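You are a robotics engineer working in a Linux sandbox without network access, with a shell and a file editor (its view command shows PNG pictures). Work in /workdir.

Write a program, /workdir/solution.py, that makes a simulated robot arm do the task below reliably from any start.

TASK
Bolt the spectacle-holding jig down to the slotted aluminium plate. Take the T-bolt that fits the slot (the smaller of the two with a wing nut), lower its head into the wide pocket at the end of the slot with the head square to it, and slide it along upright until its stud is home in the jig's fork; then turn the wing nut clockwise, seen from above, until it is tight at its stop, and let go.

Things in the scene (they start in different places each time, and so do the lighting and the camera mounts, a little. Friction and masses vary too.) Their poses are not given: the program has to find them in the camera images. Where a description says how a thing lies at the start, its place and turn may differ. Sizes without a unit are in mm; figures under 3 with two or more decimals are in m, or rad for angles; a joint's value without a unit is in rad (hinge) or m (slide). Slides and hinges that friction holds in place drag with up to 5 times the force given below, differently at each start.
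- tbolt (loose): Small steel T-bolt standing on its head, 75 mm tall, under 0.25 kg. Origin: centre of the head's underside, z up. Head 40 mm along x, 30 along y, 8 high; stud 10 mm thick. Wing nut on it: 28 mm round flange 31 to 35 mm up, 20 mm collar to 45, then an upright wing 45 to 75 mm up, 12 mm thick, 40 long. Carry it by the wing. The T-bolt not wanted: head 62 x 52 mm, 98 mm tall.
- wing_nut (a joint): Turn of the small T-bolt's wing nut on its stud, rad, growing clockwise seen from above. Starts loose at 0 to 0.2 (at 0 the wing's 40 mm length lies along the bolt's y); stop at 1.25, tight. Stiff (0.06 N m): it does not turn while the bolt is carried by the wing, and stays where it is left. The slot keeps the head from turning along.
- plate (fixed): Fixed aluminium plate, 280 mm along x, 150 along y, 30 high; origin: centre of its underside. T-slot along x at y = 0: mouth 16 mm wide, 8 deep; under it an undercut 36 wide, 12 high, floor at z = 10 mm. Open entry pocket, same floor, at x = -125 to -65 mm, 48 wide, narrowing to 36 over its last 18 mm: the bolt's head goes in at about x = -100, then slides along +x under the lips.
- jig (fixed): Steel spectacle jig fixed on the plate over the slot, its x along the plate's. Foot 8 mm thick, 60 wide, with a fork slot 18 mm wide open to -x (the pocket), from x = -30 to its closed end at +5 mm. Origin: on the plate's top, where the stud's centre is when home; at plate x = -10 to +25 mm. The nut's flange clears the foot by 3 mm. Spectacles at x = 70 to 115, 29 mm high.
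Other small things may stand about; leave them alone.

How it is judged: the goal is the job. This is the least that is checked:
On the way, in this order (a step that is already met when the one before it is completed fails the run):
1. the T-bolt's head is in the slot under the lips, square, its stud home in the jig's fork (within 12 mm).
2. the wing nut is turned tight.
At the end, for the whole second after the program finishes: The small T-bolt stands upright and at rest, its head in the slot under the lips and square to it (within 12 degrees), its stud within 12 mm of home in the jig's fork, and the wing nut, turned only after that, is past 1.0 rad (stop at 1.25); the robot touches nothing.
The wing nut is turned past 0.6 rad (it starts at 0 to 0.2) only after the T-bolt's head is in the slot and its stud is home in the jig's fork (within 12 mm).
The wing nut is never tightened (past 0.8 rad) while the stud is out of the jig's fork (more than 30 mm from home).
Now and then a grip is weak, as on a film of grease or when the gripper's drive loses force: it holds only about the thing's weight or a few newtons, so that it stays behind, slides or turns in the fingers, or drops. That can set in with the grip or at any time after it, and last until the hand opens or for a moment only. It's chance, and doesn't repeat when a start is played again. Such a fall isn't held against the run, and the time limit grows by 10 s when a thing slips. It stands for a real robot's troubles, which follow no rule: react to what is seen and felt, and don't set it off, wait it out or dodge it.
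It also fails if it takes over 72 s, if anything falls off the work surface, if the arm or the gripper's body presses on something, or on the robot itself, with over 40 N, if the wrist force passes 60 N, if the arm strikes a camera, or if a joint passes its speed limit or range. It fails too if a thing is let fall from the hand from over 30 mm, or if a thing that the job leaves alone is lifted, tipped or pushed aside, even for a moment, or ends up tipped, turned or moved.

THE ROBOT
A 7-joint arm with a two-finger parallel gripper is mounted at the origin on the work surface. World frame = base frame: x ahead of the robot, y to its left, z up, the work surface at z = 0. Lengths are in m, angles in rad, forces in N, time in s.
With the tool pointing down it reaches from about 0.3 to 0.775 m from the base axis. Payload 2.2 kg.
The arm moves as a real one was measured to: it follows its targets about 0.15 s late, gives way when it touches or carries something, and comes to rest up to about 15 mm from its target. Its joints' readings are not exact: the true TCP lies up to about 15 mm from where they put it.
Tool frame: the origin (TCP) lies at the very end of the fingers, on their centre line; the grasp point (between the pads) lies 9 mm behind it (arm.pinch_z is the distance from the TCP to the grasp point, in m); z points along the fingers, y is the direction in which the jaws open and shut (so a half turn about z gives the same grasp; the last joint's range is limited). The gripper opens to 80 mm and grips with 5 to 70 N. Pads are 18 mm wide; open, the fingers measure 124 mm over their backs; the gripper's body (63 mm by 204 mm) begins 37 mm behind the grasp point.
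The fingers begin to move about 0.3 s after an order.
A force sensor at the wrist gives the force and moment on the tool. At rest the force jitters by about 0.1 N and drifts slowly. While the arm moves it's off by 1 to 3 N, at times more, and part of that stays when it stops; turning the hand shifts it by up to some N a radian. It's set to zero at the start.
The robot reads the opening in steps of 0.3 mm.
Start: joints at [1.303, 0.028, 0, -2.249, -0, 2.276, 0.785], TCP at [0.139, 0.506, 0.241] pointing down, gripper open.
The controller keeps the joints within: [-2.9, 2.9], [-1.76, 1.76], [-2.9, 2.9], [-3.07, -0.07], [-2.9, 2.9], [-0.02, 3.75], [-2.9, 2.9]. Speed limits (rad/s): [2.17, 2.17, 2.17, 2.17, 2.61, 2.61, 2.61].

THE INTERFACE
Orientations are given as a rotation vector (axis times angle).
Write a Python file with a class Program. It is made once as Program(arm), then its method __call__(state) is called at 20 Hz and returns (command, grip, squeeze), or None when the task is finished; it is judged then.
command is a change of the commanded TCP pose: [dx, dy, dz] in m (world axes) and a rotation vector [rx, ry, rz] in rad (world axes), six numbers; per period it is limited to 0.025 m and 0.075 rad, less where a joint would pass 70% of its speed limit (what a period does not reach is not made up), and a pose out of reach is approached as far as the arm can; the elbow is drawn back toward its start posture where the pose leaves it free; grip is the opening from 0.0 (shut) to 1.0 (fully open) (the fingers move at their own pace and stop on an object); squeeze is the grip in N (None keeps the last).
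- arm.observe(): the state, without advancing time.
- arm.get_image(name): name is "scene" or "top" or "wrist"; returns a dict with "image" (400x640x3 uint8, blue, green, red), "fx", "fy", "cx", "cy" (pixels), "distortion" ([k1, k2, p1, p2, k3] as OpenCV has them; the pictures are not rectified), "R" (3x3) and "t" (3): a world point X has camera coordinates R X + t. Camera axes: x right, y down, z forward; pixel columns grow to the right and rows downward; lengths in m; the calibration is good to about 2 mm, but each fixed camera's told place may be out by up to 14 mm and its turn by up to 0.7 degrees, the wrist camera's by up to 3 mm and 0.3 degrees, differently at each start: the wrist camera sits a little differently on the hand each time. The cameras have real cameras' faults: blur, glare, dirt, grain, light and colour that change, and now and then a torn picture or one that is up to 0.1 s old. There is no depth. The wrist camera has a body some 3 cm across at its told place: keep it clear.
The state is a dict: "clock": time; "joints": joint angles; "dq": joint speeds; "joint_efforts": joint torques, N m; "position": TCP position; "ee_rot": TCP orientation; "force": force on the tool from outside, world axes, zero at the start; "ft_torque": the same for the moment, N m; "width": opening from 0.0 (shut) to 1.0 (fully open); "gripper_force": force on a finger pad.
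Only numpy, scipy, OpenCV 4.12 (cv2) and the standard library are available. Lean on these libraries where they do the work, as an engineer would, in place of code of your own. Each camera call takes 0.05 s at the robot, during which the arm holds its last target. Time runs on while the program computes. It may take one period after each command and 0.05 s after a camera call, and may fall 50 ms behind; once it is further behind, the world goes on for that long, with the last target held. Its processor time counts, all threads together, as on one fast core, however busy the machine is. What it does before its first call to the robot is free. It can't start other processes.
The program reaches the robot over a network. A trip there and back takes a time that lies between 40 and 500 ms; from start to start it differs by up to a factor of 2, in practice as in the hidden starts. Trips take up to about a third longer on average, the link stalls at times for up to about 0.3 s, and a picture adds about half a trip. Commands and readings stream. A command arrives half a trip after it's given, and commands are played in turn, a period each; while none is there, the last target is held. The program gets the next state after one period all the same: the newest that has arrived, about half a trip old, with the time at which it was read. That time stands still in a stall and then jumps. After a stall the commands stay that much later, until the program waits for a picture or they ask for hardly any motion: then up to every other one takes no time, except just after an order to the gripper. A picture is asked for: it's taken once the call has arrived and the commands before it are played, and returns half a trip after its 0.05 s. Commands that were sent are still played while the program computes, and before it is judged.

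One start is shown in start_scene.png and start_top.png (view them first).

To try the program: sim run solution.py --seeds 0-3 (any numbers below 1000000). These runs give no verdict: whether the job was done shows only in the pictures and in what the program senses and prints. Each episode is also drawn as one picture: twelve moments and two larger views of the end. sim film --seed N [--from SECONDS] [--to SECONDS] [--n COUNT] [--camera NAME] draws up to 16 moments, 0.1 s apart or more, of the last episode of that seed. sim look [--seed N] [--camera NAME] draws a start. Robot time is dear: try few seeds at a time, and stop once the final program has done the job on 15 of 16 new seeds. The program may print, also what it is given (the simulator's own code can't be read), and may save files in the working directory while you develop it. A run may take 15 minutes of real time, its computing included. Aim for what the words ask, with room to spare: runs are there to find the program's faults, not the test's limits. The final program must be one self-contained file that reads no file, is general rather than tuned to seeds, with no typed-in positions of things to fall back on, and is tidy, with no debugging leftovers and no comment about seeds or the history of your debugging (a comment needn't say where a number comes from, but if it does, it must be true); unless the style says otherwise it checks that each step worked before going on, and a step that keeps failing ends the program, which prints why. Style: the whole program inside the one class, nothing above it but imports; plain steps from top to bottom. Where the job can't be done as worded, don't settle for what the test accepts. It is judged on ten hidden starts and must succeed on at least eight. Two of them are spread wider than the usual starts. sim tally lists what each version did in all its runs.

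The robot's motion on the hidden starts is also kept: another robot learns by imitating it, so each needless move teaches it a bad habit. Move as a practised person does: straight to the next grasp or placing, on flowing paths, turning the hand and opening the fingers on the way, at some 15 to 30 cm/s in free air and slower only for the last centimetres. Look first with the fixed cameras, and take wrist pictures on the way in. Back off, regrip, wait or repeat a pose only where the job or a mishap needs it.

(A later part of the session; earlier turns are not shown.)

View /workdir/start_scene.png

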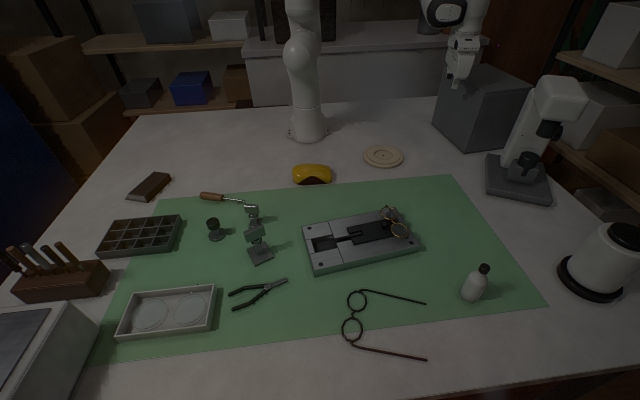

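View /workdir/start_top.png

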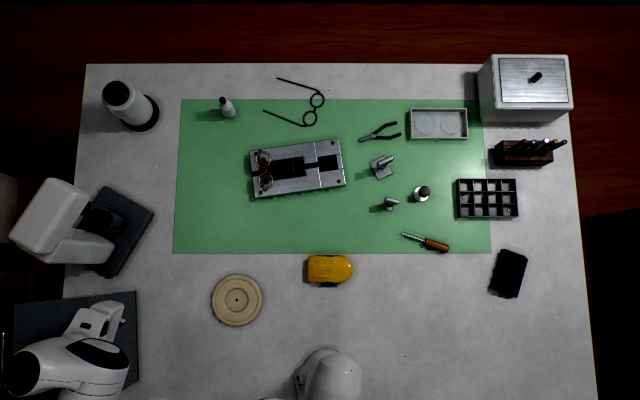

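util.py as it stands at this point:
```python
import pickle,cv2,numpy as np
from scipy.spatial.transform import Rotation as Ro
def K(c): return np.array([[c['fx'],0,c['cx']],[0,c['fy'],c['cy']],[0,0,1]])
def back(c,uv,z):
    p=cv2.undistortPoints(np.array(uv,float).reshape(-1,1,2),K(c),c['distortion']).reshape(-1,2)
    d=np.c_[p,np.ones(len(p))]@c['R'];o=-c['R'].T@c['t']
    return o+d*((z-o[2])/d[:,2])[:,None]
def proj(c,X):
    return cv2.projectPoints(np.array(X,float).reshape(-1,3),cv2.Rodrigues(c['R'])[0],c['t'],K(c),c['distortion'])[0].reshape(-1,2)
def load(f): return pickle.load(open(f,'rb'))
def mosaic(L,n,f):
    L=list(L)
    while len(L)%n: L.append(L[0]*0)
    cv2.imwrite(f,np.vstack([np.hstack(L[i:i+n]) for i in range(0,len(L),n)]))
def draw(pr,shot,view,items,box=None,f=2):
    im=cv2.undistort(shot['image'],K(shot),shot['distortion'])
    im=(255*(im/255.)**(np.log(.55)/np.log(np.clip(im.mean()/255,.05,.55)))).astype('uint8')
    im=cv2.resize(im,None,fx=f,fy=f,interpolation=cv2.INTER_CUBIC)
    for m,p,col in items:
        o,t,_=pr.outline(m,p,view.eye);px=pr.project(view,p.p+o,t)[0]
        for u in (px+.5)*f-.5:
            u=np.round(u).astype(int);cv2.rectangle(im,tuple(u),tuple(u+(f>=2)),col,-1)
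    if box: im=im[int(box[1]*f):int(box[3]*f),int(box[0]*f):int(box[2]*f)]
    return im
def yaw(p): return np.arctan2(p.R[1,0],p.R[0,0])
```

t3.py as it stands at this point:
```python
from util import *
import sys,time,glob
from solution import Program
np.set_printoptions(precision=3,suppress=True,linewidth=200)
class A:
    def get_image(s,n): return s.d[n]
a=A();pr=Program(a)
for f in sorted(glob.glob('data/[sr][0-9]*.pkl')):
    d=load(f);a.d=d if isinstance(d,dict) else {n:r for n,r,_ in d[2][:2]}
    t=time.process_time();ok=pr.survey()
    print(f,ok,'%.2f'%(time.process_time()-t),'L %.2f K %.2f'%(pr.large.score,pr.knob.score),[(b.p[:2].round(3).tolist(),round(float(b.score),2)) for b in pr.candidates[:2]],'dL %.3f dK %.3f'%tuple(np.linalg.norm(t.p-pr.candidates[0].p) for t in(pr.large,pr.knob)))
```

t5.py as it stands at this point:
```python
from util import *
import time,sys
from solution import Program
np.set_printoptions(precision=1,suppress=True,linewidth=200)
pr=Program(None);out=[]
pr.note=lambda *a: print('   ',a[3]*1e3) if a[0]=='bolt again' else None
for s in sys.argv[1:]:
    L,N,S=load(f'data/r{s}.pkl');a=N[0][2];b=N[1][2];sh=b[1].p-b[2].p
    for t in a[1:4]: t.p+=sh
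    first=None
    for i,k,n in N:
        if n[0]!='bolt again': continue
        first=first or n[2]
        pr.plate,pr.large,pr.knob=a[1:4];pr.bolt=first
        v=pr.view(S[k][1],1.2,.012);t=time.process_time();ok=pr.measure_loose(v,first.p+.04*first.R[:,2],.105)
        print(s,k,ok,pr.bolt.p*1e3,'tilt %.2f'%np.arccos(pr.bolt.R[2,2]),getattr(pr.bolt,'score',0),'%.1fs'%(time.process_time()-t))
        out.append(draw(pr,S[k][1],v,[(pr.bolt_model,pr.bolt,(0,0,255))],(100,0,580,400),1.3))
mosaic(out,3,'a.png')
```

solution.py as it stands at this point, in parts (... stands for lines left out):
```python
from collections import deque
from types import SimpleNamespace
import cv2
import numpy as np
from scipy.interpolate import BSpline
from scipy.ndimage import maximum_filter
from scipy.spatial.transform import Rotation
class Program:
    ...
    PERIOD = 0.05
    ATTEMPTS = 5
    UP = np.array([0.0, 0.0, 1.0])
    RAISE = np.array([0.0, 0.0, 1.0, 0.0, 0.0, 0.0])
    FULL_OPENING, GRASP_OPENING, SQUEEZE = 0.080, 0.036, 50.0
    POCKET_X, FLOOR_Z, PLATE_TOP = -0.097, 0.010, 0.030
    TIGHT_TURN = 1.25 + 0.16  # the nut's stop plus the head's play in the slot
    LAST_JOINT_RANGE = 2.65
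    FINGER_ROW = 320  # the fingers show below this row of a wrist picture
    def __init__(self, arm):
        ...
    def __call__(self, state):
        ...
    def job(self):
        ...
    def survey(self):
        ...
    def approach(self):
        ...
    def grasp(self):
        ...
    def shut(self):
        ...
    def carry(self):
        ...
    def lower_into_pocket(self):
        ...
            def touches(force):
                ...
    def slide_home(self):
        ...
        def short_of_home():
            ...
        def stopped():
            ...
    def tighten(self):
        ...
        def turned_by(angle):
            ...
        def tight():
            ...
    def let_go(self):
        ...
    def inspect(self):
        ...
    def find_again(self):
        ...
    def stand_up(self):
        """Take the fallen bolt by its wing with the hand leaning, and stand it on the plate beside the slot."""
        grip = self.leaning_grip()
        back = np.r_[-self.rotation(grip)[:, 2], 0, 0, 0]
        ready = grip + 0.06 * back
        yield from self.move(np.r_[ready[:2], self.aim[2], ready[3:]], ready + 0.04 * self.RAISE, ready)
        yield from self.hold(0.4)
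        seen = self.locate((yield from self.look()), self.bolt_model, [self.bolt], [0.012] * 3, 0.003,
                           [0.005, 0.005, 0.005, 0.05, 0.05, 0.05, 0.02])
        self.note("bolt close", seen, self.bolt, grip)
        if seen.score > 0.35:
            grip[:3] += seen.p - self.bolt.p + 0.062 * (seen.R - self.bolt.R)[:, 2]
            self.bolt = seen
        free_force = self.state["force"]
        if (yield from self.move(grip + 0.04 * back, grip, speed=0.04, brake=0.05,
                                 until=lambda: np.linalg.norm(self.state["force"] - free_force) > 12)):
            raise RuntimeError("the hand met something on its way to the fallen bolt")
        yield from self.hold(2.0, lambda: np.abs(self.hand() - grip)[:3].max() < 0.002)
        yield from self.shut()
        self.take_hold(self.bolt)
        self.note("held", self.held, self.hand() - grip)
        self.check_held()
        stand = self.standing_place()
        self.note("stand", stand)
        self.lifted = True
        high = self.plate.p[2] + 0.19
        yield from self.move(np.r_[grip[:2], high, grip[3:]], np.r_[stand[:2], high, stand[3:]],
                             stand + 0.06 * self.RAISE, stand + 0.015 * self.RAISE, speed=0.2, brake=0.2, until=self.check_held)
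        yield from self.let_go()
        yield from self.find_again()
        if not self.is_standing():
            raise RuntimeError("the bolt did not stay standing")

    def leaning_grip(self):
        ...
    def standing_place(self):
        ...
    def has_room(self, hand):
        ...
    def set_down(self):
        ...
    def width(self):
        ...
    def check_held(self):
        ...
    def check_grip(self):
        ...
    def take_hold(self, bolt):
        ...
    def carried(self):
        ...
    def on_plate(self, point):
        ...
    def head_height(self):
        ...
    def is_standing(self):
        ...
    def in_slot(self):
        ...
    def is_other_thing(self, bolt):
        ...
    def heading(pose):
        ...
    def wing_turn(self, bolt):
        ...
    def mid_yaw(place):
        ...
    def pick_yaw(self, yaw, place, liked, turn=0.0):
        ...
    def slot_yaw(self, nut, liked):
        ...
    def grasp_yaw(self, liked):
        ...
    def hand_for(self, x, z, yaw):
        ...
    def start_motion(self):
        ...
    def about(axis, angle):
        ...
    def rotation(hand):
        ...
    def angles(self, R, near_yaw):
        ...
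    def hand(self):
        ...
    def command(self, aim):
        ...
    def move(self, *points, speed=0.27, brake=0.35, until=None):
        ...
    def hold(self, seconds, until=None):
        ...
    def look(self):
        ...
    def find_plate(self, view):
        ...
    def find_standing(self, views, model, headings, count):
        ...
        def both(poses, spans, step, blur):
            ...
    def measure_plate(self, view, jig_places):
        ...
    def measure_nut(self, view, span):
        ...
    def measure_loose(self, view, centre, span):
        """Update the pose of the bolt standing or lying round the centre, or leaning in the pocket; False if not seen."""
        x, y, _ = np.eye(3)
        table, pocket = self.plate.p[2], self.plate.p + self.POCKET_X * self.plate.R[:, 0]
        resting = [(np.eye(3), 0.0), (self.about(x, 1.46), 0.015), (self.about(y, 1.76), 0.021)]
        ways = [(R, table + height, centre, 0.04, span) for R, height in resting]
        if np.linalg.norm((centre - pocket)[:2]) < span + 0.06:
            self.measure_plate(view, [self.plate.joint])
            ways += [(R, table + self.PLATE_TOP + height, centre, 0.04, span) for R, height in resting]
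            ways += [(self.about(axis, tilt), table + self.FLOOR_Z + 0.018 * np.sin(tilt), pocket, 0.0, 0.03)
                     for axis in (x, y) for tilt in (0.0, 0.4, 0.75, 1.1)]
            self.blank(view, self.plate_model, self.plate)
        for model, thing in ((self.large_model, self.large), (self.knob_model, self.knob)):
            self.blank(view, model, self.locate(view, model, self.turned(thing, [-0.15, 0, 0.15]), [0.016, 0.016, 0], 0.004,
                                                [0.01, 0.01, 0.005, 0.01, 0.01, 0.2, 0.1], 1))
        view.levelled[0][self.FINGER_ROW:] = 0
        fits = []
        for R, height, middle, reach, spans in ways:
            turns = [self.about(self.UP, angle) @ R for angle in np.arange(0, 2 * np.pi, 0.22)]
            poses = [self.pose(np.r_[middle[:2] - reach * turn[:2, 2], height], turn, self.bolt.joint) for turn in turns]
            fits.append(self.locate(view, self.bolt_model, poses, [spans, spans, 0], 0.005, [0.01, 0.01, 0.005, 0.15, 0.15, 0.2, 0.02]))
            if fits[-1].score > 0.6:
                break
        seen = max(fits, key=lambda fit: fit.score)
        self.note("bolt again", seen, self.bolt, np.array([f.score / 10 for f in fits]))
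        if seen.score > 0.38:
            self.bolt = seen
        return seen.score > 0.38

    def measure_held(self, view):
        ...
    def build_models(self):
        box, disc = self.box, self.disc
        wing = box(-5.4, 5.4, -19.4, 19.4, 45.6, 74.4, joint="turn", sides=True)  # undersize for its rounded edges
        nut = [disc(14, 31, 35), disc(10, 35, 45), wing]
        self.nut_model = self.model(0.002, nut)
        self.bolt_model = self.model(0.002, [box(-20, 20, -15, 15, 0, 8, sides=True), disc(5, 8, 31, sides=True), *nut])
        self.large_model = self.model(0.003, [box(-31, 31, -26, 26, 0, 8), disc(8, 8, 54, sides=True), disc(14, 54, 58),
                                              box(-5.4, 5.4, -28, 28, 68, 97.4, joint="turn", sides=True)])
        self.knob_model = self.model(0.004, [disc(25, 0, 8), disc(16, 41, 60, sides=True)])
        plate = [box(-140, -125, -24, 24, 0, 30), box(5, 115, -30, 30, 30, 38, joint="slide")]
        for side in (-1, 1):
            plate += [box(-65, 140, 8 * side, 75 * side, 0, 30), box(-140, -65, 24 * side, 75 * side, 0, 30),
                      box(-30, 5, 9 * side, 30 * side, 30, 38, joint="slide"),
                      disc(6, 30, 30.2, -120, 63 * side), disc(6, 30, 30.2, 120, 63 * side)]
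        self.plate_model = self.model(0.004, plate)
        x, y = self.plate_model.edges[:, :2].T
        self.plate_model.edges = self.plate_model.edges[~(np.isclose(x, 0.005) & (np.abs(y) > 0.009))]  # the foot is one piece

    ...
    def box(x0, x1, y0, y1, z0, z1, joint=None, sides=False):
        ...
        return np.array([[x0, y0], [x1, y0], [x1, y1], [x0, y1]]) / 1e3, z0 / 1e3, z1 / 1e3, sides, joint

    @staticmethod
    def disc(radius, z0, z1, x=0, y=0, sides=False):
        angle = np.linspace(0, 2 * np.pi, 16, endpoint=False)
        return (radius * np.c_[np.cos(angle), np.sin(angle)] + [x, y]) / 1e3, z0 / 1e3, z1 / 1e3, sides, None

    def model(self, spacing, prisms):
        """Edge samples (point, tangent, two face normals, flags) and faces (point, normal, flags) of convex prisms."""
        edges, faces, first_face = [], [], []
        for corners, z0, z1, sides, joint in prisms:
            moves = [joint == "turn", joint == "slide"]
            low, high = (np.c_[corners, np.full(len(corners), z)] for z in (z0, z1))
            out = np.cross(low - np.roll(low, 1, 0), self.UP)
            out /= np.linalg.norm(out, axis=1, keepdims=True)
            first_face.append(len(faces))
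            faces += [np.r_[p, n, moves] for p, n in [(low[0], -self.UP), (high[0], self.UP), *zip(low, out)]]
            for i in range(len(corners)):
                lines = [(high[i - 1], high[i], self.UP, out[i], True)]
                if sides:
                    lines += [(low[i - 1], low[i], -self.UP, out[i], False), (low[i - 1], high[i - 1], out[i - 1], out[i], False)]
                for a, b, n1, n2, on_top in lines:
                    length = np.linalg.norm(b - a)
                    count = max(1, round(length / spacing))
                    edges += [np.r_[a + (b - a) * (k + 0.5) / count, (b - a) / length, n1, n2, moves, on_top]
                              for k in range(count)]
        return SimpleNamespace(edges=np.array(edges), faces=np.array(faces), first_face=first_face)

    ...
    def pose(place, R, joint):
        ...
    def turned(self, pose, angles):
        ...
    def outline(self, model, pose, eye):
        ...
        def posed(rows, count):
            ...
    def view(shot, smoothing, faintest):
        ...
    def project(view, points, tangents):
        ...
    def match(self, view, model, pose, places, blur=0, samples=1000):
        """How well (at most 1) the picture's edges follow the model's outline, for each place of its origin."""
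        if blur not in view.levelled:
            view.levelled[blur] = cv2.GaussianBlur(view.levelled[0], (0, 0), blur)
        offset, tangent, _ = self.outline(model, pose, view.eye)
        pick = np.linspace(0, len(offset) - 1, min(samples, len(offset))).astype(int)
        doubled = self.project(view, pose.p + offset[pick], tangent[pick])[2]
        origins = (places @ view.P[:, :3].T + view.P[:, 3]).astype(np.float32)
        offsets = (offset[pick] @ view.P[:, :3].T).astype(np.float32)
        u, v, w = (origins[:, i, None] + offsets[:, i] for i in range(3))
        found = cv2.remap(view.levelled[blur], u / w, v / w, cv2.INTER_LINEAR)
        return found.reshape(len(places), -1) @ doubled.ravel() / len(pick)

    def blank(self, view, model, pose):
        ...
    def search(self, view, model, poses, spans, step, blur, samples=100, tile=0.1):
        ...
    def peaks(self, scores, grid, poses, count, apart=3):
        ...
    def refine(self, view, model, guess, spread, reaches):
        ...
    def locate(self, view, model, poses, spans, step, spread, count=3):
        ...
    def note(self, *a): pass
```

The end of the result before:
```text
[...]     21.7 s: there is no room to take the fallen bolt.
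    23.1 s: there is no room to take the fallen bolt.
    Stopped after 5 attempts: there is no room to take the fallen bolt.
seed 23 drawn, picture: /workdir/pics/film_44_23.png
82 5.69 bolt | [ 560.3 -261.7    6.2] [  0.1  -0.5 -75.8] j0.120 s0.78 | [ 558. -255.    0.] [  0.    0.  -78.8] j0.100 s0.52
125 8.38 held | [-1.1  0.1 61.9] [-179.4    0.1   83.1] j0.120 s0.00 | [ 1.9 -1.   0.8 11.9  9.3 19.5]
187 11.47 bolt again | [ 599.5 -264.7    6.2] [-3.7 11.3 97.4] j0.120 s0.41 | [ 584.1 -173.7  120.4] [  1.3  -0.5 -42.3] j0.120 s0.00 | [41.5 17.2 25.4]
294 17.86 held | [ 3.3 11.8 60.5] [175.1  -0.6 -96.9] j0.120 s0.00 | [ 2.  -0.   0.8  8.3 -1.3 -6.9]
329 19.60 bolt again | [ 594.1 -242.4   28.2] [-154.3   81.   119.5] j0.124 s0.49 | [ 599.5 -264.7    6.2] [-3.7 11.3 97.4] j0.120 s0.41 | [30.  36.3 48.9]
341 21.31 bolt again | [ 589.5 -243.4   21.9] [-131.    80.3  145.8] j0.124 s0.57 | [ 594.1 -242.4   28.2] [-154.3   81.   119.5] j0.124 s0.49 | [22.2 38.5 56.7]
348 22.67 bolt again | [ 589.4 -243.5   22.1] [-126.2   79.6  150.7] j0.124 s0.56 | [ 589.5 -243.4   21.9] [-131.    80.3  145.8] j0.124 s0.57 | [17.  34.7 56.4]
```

```bash
cd /workdir; cat > v.py <<'E'
from util import *
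import sys
from solution import Program
pr=Program(None);out=[]
for s in sys.argv[1:]:
    L,N,S=load(f'data/r{s}.pkl');c=0
    for i,k,n in N:
        if n[0] in('bolt again','bolt close') and c<3:
            c+=1;out.append(draw(pr,S[k][1],pr.view(S[k][1],1.2,.012),[(pr.bolt_model,n[1],(0,0,255))],None,1))
mosaic(out,3,'a.png')
E
python3 v.py 20 22 23
```

View /workdir/a.png

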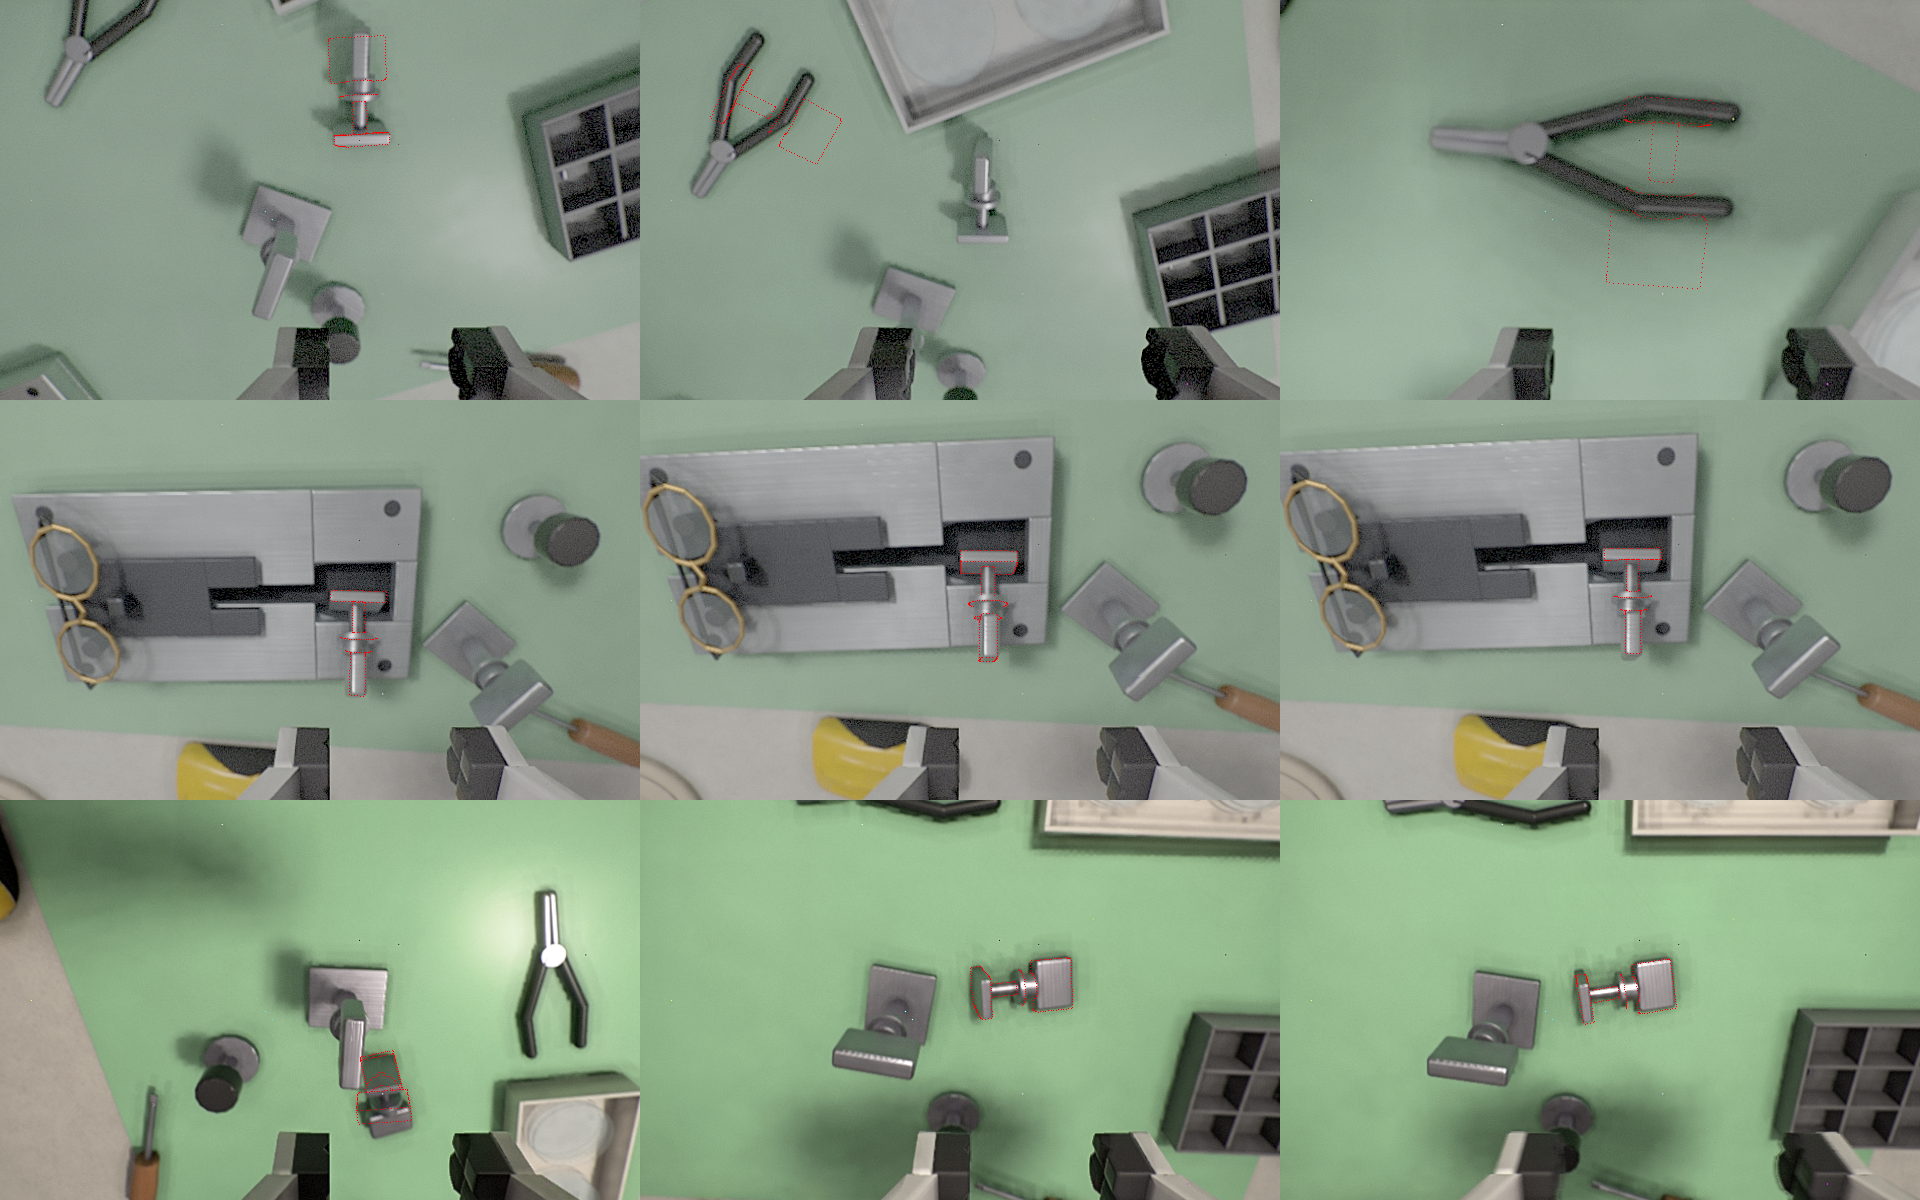

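```bash
cd /workdir; python3 - <<'E'
s=open('solution.py').read()
def rep(a,b):
    global s
    assert a in s,a
    s=s.replace(a,b)
def between(a,b,new):
    global s
    i=s.index(a);j=s.index(b,i);s=s[:i]+new+s[j:]
rep('''        self.large_model = self''','''        self.fallen_model = self.model(0.002, [head, stud, disc(14, 31, 35, sides=True), disc(10, 35, 45, sides=True), wing], True)
        self.large_model = self''')
rep('''        self.bolt_model = self.model(0.002, [box(-20, 20, -15, 15, 0, 8, sides=True), disc(5, 8, 31, sides=True), *nut])''','''        head, stud = box(-20, 20, -15, 15, 0, 8, sides=True), disc(5, 8, 31, sides=True)
        self.bolt_model = self.model(0.002, [head, stud, *nut])''')
rep("def model(self, spacing, prisms):","def model(self, spacing, prisms, fallen=False):")
rep('''lines = [(high[i - 1], high[i], self.UP, out[i], True)]''','''crease = fallen and len(corners) == 4
                lines = [(high[i - 1], high[i], self.UP, out[i], crease or not fallen)]''')
rep("-self.UP, out[i], False), (low[i - 1], high[i - 1], out[i - 1], out[i], False)]","-self.UP, out[i], crease),\n                              (low[i - 1], high[i - 1], out[i - 1], out[i], crease)]")
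rep("n1, n2, on_top in","n1, n2, sharp in");rep("moves, on_top]","moves, sharp]")
rep('''        doubled = self.project(view, pose.p + offset[pick], tangent[pick])[2]
''','''        doubled = self.project(view, pose.p + offset[pick], tangent[pick])[2]
        length = np.linalg.norm(np.cross(tangent[pick], view.eye - pose.p), axis=1, keepdims=True)  # as foreshortened
''')
rep("@ doubled.ravel() / len(pick)","@ (doubled * length / length.sum()).astype(np.float32).ravel()")
rep("fits.append(self.locate(view, self.bolt_model, poses, [spans, spans, 0], 0.005, [0.01, 0.01, 0.005, 0.15, 0.15, 0.2, 0.02]))",
"""model = self.bolt_model if R[2, 2] > 0.9 else self.fallen_model
            play = 0.15 if middle is pocket else 0.05
            fits.append(self.locate(view, model, poses, [spans, spans, 0], 0.003, [0.01, 0.01, 0.003, play, play, 0.2, 0.02], 5))""")
rep("np.arange(0, 2 * np.pi, 0.22)","np.arange(0, 2 * np.pi, 0.17)")
rep("(yield from self.look()), self.bolt_model, [self.bolt]","(yield from self.look()), self.fallen_model, [self.bolt]")
open('solution.py','w').write(s)
t=open('t5.py').read().replace("pr.bolt_model","pr.fallen_model").replace("if n[0]!='bolt again': continue","if n[0]!='bolt again' or (s=='20' and k>4): continue").replace("first.p+.04*first.R[:,2],.105","back(S[k][1],[(330,160)],0.)[0],.105").replace("mosaic(out,3","mosaic(out,4").replace("400),1.3","400),1")
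open('t5.py','w').write(t)
E
OMP_NUM_THREADS=1 python3 t5.py 20 22 23;OMP_NUM_THREADS=1 python3 t3.py | cut -c1-110
```

View /workdir/a.png

```text
    [27.5 61.8]
20 3 True [ 609.4 -300.9   18. ] tilt 1.46 0.6175155 0.9s
    [32.5 61.4]
20 4 True [ 608.4 -299.6   18.4] tilt 1.45 0.6141713 0.9s
    [29.  33.8 15.4 29.7 32.2 15.9 30.  27.2 31.  49.1 30.  29.1 21.8 20.2]
22 4 True [ 521.9 -106.9   28.8] tilt 1.19 0.4906303 3.3s
    [24.5 49.1 14.6 34.  32.9 19.5 33.  32.4 56.3 43.1 33.  25.3 17.2 23.4]
22 5 True [ 516.  -105.1   24.3] tilt 0.93 0.56320524 3.3s
    [26.3 48.6 15.  33.4 29.8 14.4 34.  26.7 29.7 45.9 34.  23.8 15.7 24.5]
22 6 True [ 519.8 -105.6   18.6] tilt 1.31 0.48572096 3.3s
    [30.8 49.2 16.2 34.4 31.8 21.9 33.  34.7 54.7 53.  33.  25.3 15.5 21.9]
22 7 True [ 515.8 -105.2   23.8] tilt 0.94 0.54736745 3.2s
    [34.6 18.2 20.5]
23 3 False [ 584.1 -173.7  120.4] tilt 0.03 0 1.2s
    [35.8 26.4 55.4]
23 4 True [ 593.5 -243.2   26.6] tilt 1.72 0.55380374 1.3s
    [30.5 27.4 61.1]
23 5 True [ 592.9 -242.9   25. ] tilt 1.72 0.61071974 1.3s
    [28.8 27.2 59.8]
23 6 True [ 592.8 -243.3   25.2] tilt 1.70 0.59827906 1.3s
data/r0.pkl True 1.22 L 0.43 K 0.78 [([0.588, -0.29], 0.47), ([0.468, -0.457], 0.29)] dL 0.109 dK 0.125
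data/r1.pkl True 1.20 L 0.55 K 0.80 [([0.493, -0.105], 0.49), ([0.333, 0.006], 0.29)] dL 0.190 dK 0.119
data/r10.pkl True 1.26 L 0.49 K 0.82 [([0.418, -0.128], 0.47), ([0.563, -0.417], 0.25)] dL 0.200 dK 0.169
data/r11.pkl True 1.21 L 0.54 K 0.74 [([0.457, -0.233], 0.51), ([0.569, -0.427], 0.31)] dL 0.126 dK 0.090
data/r12.pkl True 1.24 L 0.48 K 0.72 [([0.42, -0.105], 0.42), ([0.475, -0.433], 0.29)] dL 0.229 dK 0.258
data/r13.pkl True 1.21 L 0.51 K 0.74 [([0.595, -0.137], 0.38), ([0.509, -0.442], 0.28)] dL 0.163 dK 0.089
data/r14.pkl True 1.30 L 0.52 K 0.71 [([0.573, -0.12], 0.46), ([0.376, -0.355], 0.27)] dL 0.172 dK 0.083
data/r15.pkl True 1.26 L 0.49 K 0.75 [([0.504, -0.272], 0.49), ([0.36, -0.329], 0.27)] dL 0.104 dK 0.116
data/r16.pkl True 1.22 L 0.51 K 0.61 [([0.483, -0.162], 0.31), ([0.511, -0.438], 0.27)] dL 0.123 dK 0.175
data/r17.pkl True 1.32 L 0.54 K 0.82 [([0.615, -0.348], 0.56), ([0.47, -0.435], 0.28)] dL 0.197 dK 0.181
data/r18.pkl True 1.18 L 0.52 K 0.75 [([0.492, -0.188], 0.48), ([0.588, -0.417], 0.28)] dL 0.135 dK 0.123
data/r2.pkl True 1.19 L 0.49 K 0.71 [([0.508, -0.277], 0.45), ([0.482, -0.432], 0.26)] dL 0.100 dK 0.092
data/r20.pkl True 1.13 L 0.50 K 0.70 [([0.595, -0.302], 0.49), ([0.585, -0.429], 0.33)] dL 0.091 dK 0.142
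data/r21.pkl True 1.03 L 0.52 K 0.74 [([0.443, -0.282], 0.42), ([0.737, 0.302], 0.28)] dL 0.218 dK 0.109
data/r22.pkl True 1.05 L 0.45 K 0.74 [([0.59, -0.323], 0.52), ([0.735, -0.305], 0.24)] dL 0.173 dK 0.100
data/r23.pkl True 1.04 L 0.54 K 0.72 [([0.558, -0.255], 0.53), ([0.554, -0.425], 0.27)] dL 0.083 dK 0.098
data/r3.pkl True 1.04 L 0.49 K 0.76 [([0.407, -0.183], 0.47), ([0.552, -0.383], 0.25)] dL 0.205 dK 0.227
data/r4.pkl True 1.08 L 0.52 K 0.70 [([0.545, -0.25], 0.45), ([0.565, -0.429], 0.33)] dL 0.088 dK 0.072
data/r5.pkl True 1.09 L 0.47 K 0.76 [([0.485, -0.297], 0.42), ([0.332, 0.034], 0.25)] dL 0.183 dK 0.077
data/r6.pkl True 1.19 L 0.55 K 0.77 [([0.562, -0.157], 0.45), ([0.377, -0.314], 0.28)] dL 0.153 dK 0.089
data/r7.pkl True 1.20 L 0.56 K 0.72 [([0.503, -0.19], 0.53), ([0.56, -0.422], 0.24)] dL 0.096 dK 0.113
data/r8.pkl True 1.21 L 0.54 K 0.76 [([0.482, -0.21], 0.47), ([0.728, -0.295], 0.27)] dL 0.124 dK 0.082
data/r9.pkl True 1.21 L 0.45 K 0.73 [([0.553, -0.315], 0.47), ([0.338, 0.02], 0.28)] dL 0.099 dK 0.212
data/s0.pkl True 1.19 L 0.44 K 0.78 [([0.588, -0.29], 0.46), ([0.476, -0.458], 0.24)] dL 0.109 dK 0.125
data/s1.pkl True 1.26 L 0.55 K 0.81 [([0.493, -0.105], 0.49), ([0.332, 0.005], 0.29)] dL 0.190 dK 0.119
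data/s10.pkl True 1.27 L 0.49 K 0.82 [([0.418, -0.128], 0.47), ([0.563, -0.417], 0.25)] dL 0.200 dK 0.169
data/s11.pkl True 1.23 L 0.50 K 0.65 [([0.46, -0.234], 0.37), ([0.568, -0.427], 0.3)] dL 0.123 dK 0.091
data/s12.pkl True 1.19 L 0.47 K 0.73 [([0.42, -0.105], 0.42), ([0.477, -0.433], 0.28)] dL 0.229 dK 0.258
data/s13.pkl True 1.15 L 0.50 K 0.74 [([0.595, -0.137], 0.38), ([0.485, -0.442], 0.26)] dL 0.163 dK 0.089
data/s14.pkl True 1.26 L 0.52 K 0.70 [([0.573, -0.12], 0.46), ([0.379, -0.353], 0.28)] dL 0.172 dK 0.083
data/s15.pkl True 1.26 L 0.49 K 0.75 [([0.504, -0.272], 0.49), ([0.36, -0.329], 0.27)] dL 0.104 dK 0.116
data/s2.pkl True 1.29 L 0.47 K 0.70 [([0.508, -0.277], 0.45), ([0.482, -0.432], 0.26)] dL 0.100 dK 0.092
data/s3.pkl True 1.25 L 0.48 K 0.76 [([0.407, -0.183], 0.47), ([0.477, -0.45], 0.24)] dL 0.205 dK 0.227
data/s4.pkl True 1.21 L 0.52 K 0.71 [([0.545, -0.25], 0.44), ([0.565, -0.427], 0.34)] dL 0.088 dK 0.072
data/s5.pkl True 1.35 L 0.49 K 0.76 [([0.485, -0.297], 0.43), ([0.33, 0.026], 0.24)] dL 0.183 dK 0.077
data/s6.pkl True 1.25 L 0.55 K 0.77 [([0.562, -0.157], 0.45), ([0.508, -0.435], 0.27)] dL 0.152 dK 0.089
data/s7.pkl True 1.13 L 0.56 K 0.72 [([0.503, -0.19], 0.52), ([0.56, -0.422], 0.23)] dL 0.096 dK 0.113
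data/s8.pkl True 1.21 L 0.55 K 0.73 [([0.48, -0.212], 0.47), ([0.726, -0.297], 0.27)] dL 0.123 dK 0.083
data/s9.pkl True 1.20 L 0.44 K 0.74 [([0.553, -0.315], 0.47), ([0.51, -0.44], 0.28)] dL 0.099 dK 0.212
```

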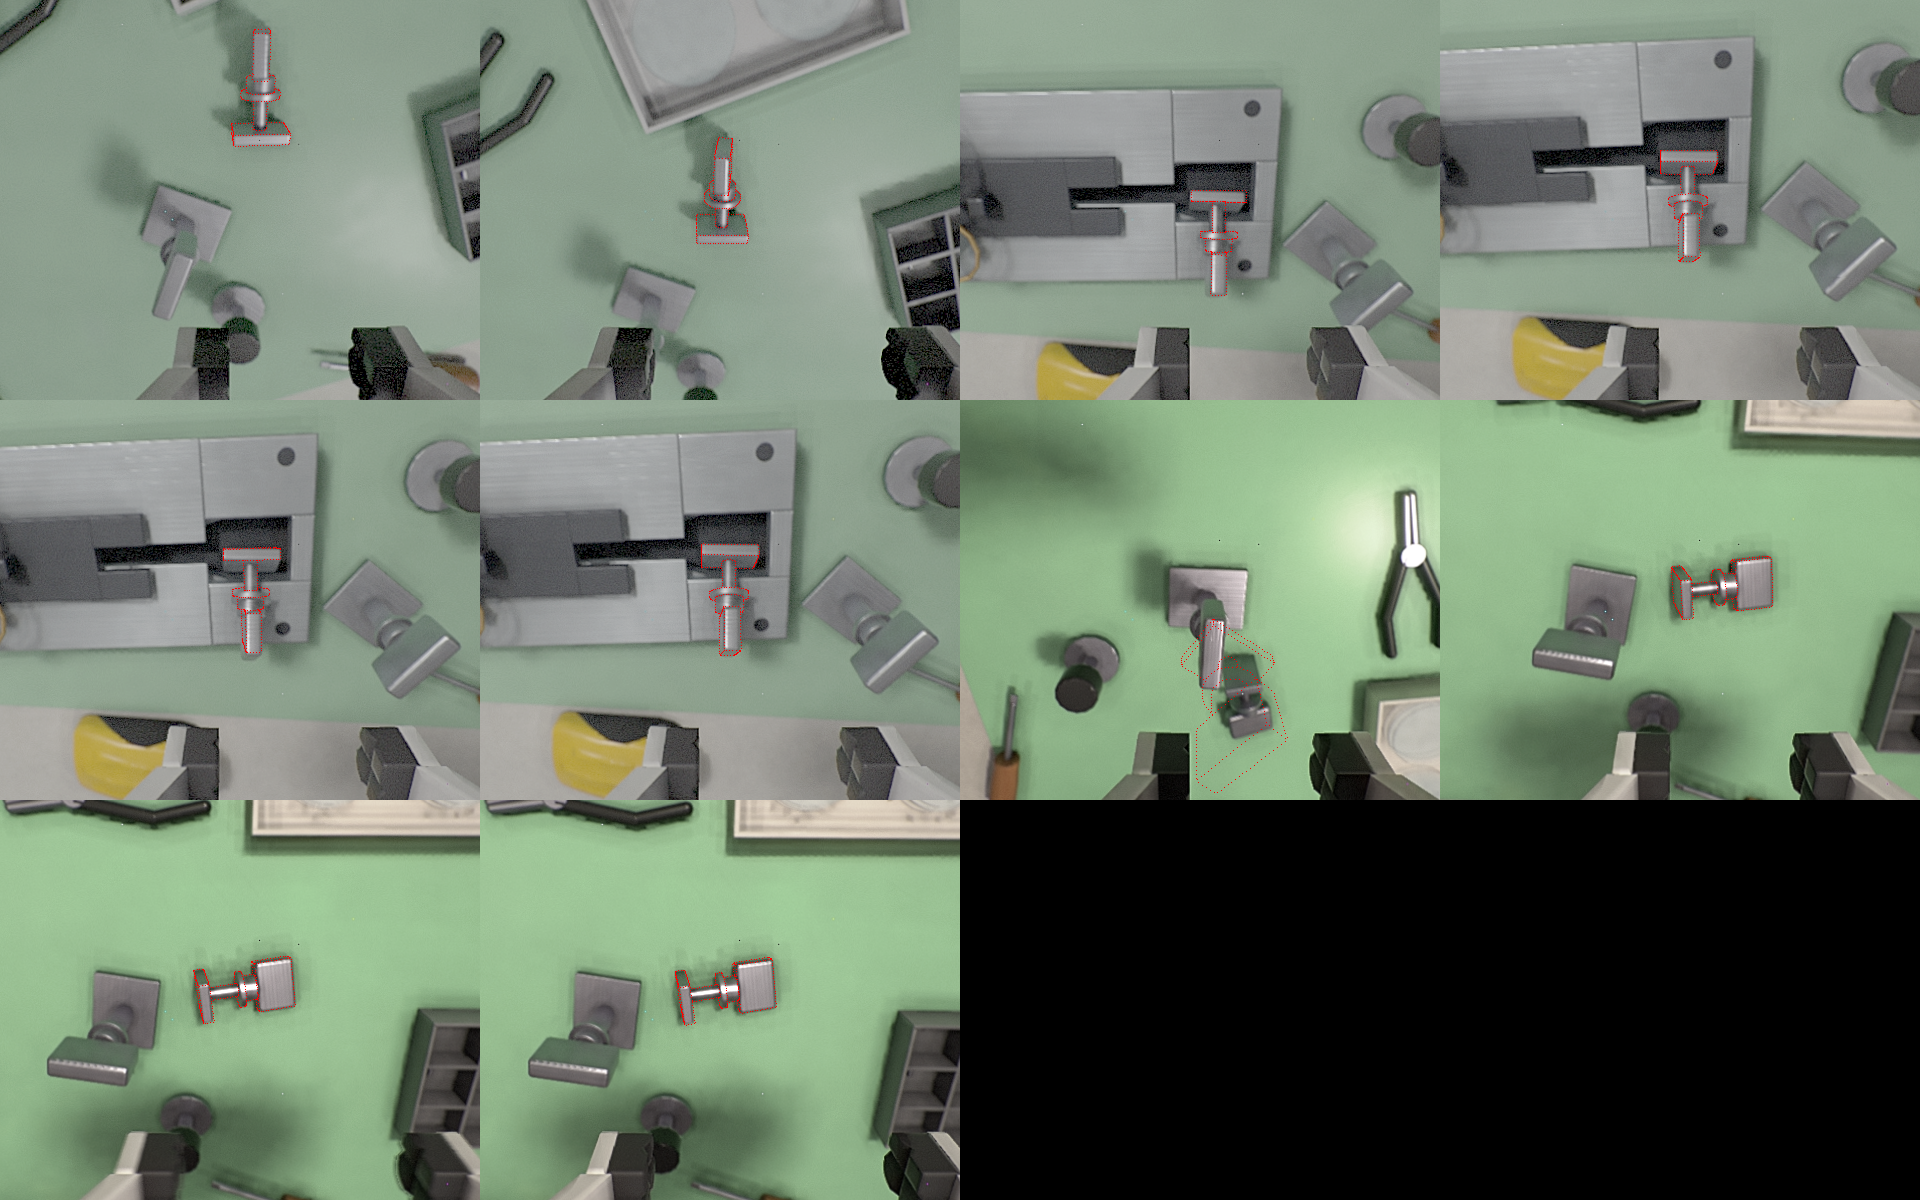

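```bash
cd /workdir; cat > t6.py <<'E'
from util import *
import glob
from solution import Program
np.set_printoptions(precision=2,suppress=True,linewidth=200)
class A:
    def get_image(s,n): return s.d[n]
class P(Program):
    def find_standing(s,views,*a): s.views=views; return super().find_standing(views,*a)
a=A();pr=P(a)
for f in sorted(glob.glob('data/r[0-9]*.pkl'))+['data/s11.pkl']:
    d=load(f);a.d=d if isinstance(d,dict) else {n:r for n,r,_ in d[2][:2]}
    pr.survey();r=[]
    for b in pr.candidates[:3]:
        e=[pr.refine(v,pr.bolt_model,b,[0.004, 0.004, 1e-4, 1e-3, 1e-3, 0.2, 0.03], [2, 1.5]).score for v in pr.views]
        c=[]
        for v in pr.views:
            an=np.linspace(0,6.28,60);ring=np.vstack([b.p+np.c_[r_*np.cos(an),r_*np.sin(an),0*an] for r_ in(.032,.038,.044)])
            px=pr.project(v,ring,ring*0+1)[0].astype(np.float32)
            c.append(np.linalg.norm(cv2.remap(v.levelled[0],px[None],None,1),axis=2).mean())
        r.append(f'{np.array(e)} {np.array(c)} {np.mean(e)-.5*np.mean(c):.2f}')
    print(f[5:-4],' | '.join(r))
E
OMP_NUM_THREADS=1 python3 t6.py
```

```text
r0 [0.44 0.49] [0.24 0.17] 0.37 | [0.43 0.15] [0.59 0.57] -0.00 | [0.35 0.11] [0.43 0.41] 0.02
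r1 [0.42 0.55] [0.19 0.19] 0.39 | [0.36 0.21] [0.65 0.71] -0.05 | [0.36 0.17] [0.6  0.64] -0.05
r10 [0.44 0.51] [0.2 0.2] 0.38 | [0.27 0.22] [0.54 0.43] 0.00 | [0.39 0.03] [0.6  0.65] -0.10
r11 [0.47 0.55] [0.27 0.37] 0.35 | [0.38 0.23] [0.53 0.44] 0.06 | [0.38 0.21] [0.69 0.65] -0.04
r12 [0.41 0.42] [0.23 0.3 ] 0.28 | [0.43 0.15] [0.59 0.73] -0.04 | [0.38 0.09] [0.44 0.49] -0.00
r13 [0.32 0.44] [0.29 0.24] 0.25 | [0.18 0.37] [0.67 0.68] -0.06 | [0.37 0.13] [0.51 0.7 ] -0.05
r14 [0.44 0.48] [0.24 0.17] 0.36 | [0.47 0.07] [0.54 0.39] 0.04 | [0.38 0.1 ] [0.52 0.46] -0.00
r15 [0.48 0.5 ] [0.37 0.29] 0.32 | [0.42 0.12] [0.47 0.44] 0.04 | [0.21 0.31] [0.58 0.65] -0.05
r16 [0.32 0.29] [0.25 0.37] 0.15 | [0.24 0.3 ] [0.68 0.51] -0.03 | [0.4  0.12] [0.49 0.59] -0.01
r17 [0.54 0.59] [0.25 0.25] 0.44 | [0.45 0.11] [0.58 0.68] -0.03 | [0.27 0.21] [0.5  0.41] 0.01
r18 [0.45 0.51] [0.24 0.23] 0.36 | [0.4  0.17] [0.5 0.4] 0.06 | [0.41 0.15] [0.44 0.49] 0.05
r2 [0.49 0.41] [0.24 0.39] 0.30 | [0.33 0.18] [0.52 0.71] -0.05 | [0.29 0.2 ] [0.46 0.48] 0.01
r20 [0.44 0.55] [0.45 0.21] 0.33 | [0.37 0.29] [0.39 0.39] 0.14 | [0.29 0.23] [0.41 0.29] 0.09
r21 [0.44 0.4 ] [0.33 0.2 ] 0.29 | [0.43 0.14] [0.29 0.23] 0.15 | [0.37 0.13] [0.51 0.4 ] 0.02
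r22 [0.5  0.53] [0.38 0.17] 0.38 | [0.27 0.22] [0.58 0.43] -0.01 | [0.21 0.26] [0.45 0.44] 0.01
r23 [0.5  0.56] [0.33 0.2 ] 0.39 | [0.34 0.2 ] [0.52 0.43] 0.03 | [0.42 0.07] [0.45 0.49] 0.01
r3 [0.44 0.5 ] [0.19 0.24] 0.36 | [0.31 0.2 ] [0.62 0.45] -0.01 | [0.27 0.18] [0.53 0.44] -0.01
r4 [0.33 0.57] [0.4  0.31] 0.27 | [0.41 0.24] [0.49 0.36] 0.11 | [0.32 0.18] [0.4  0.47] 0.03
r5 [0.43 0.4 ] [0.22 0.18] 0.32 | [0.35 0.15] [0.48 0.42] 0.03 | [0.23 0.17] [0.56 0.49] -0.06
r6 [0.39 0.51] [0.21 0.2 ] 0.35 | [0.41 0.14] [0.44 0.49] 0.04 | [0.4  0.14] [0.47 0.39] 0.06
r7 [0.55 0.5 ] [0.29 0.18] 0.41 | [0.23 0.25] [0.51 0.36] 0.02 | [0.29 0.17] [0.42 0.48] 0.00
r8 [0.45 0.49] [0.39 0.44] 0.26 | [0.3  0.24] [0.47 0.35] 0.06 | [0.23 0.31] [0.81 0.71] -0.11
r9 [0.4  0.54] [0.19 0.21] 0.37 | [0.36 0.19] [0.48 0.61] 0.00 | [0.17 0.38] [0.55 0.68] -0.03
s11 [0.17 0.56] [0.11 0.41] 0.24 | [0.37 0.23] [0.43 0.44] 0.08 | [0.33 0.22] [0.6  0.67] -0.04
```

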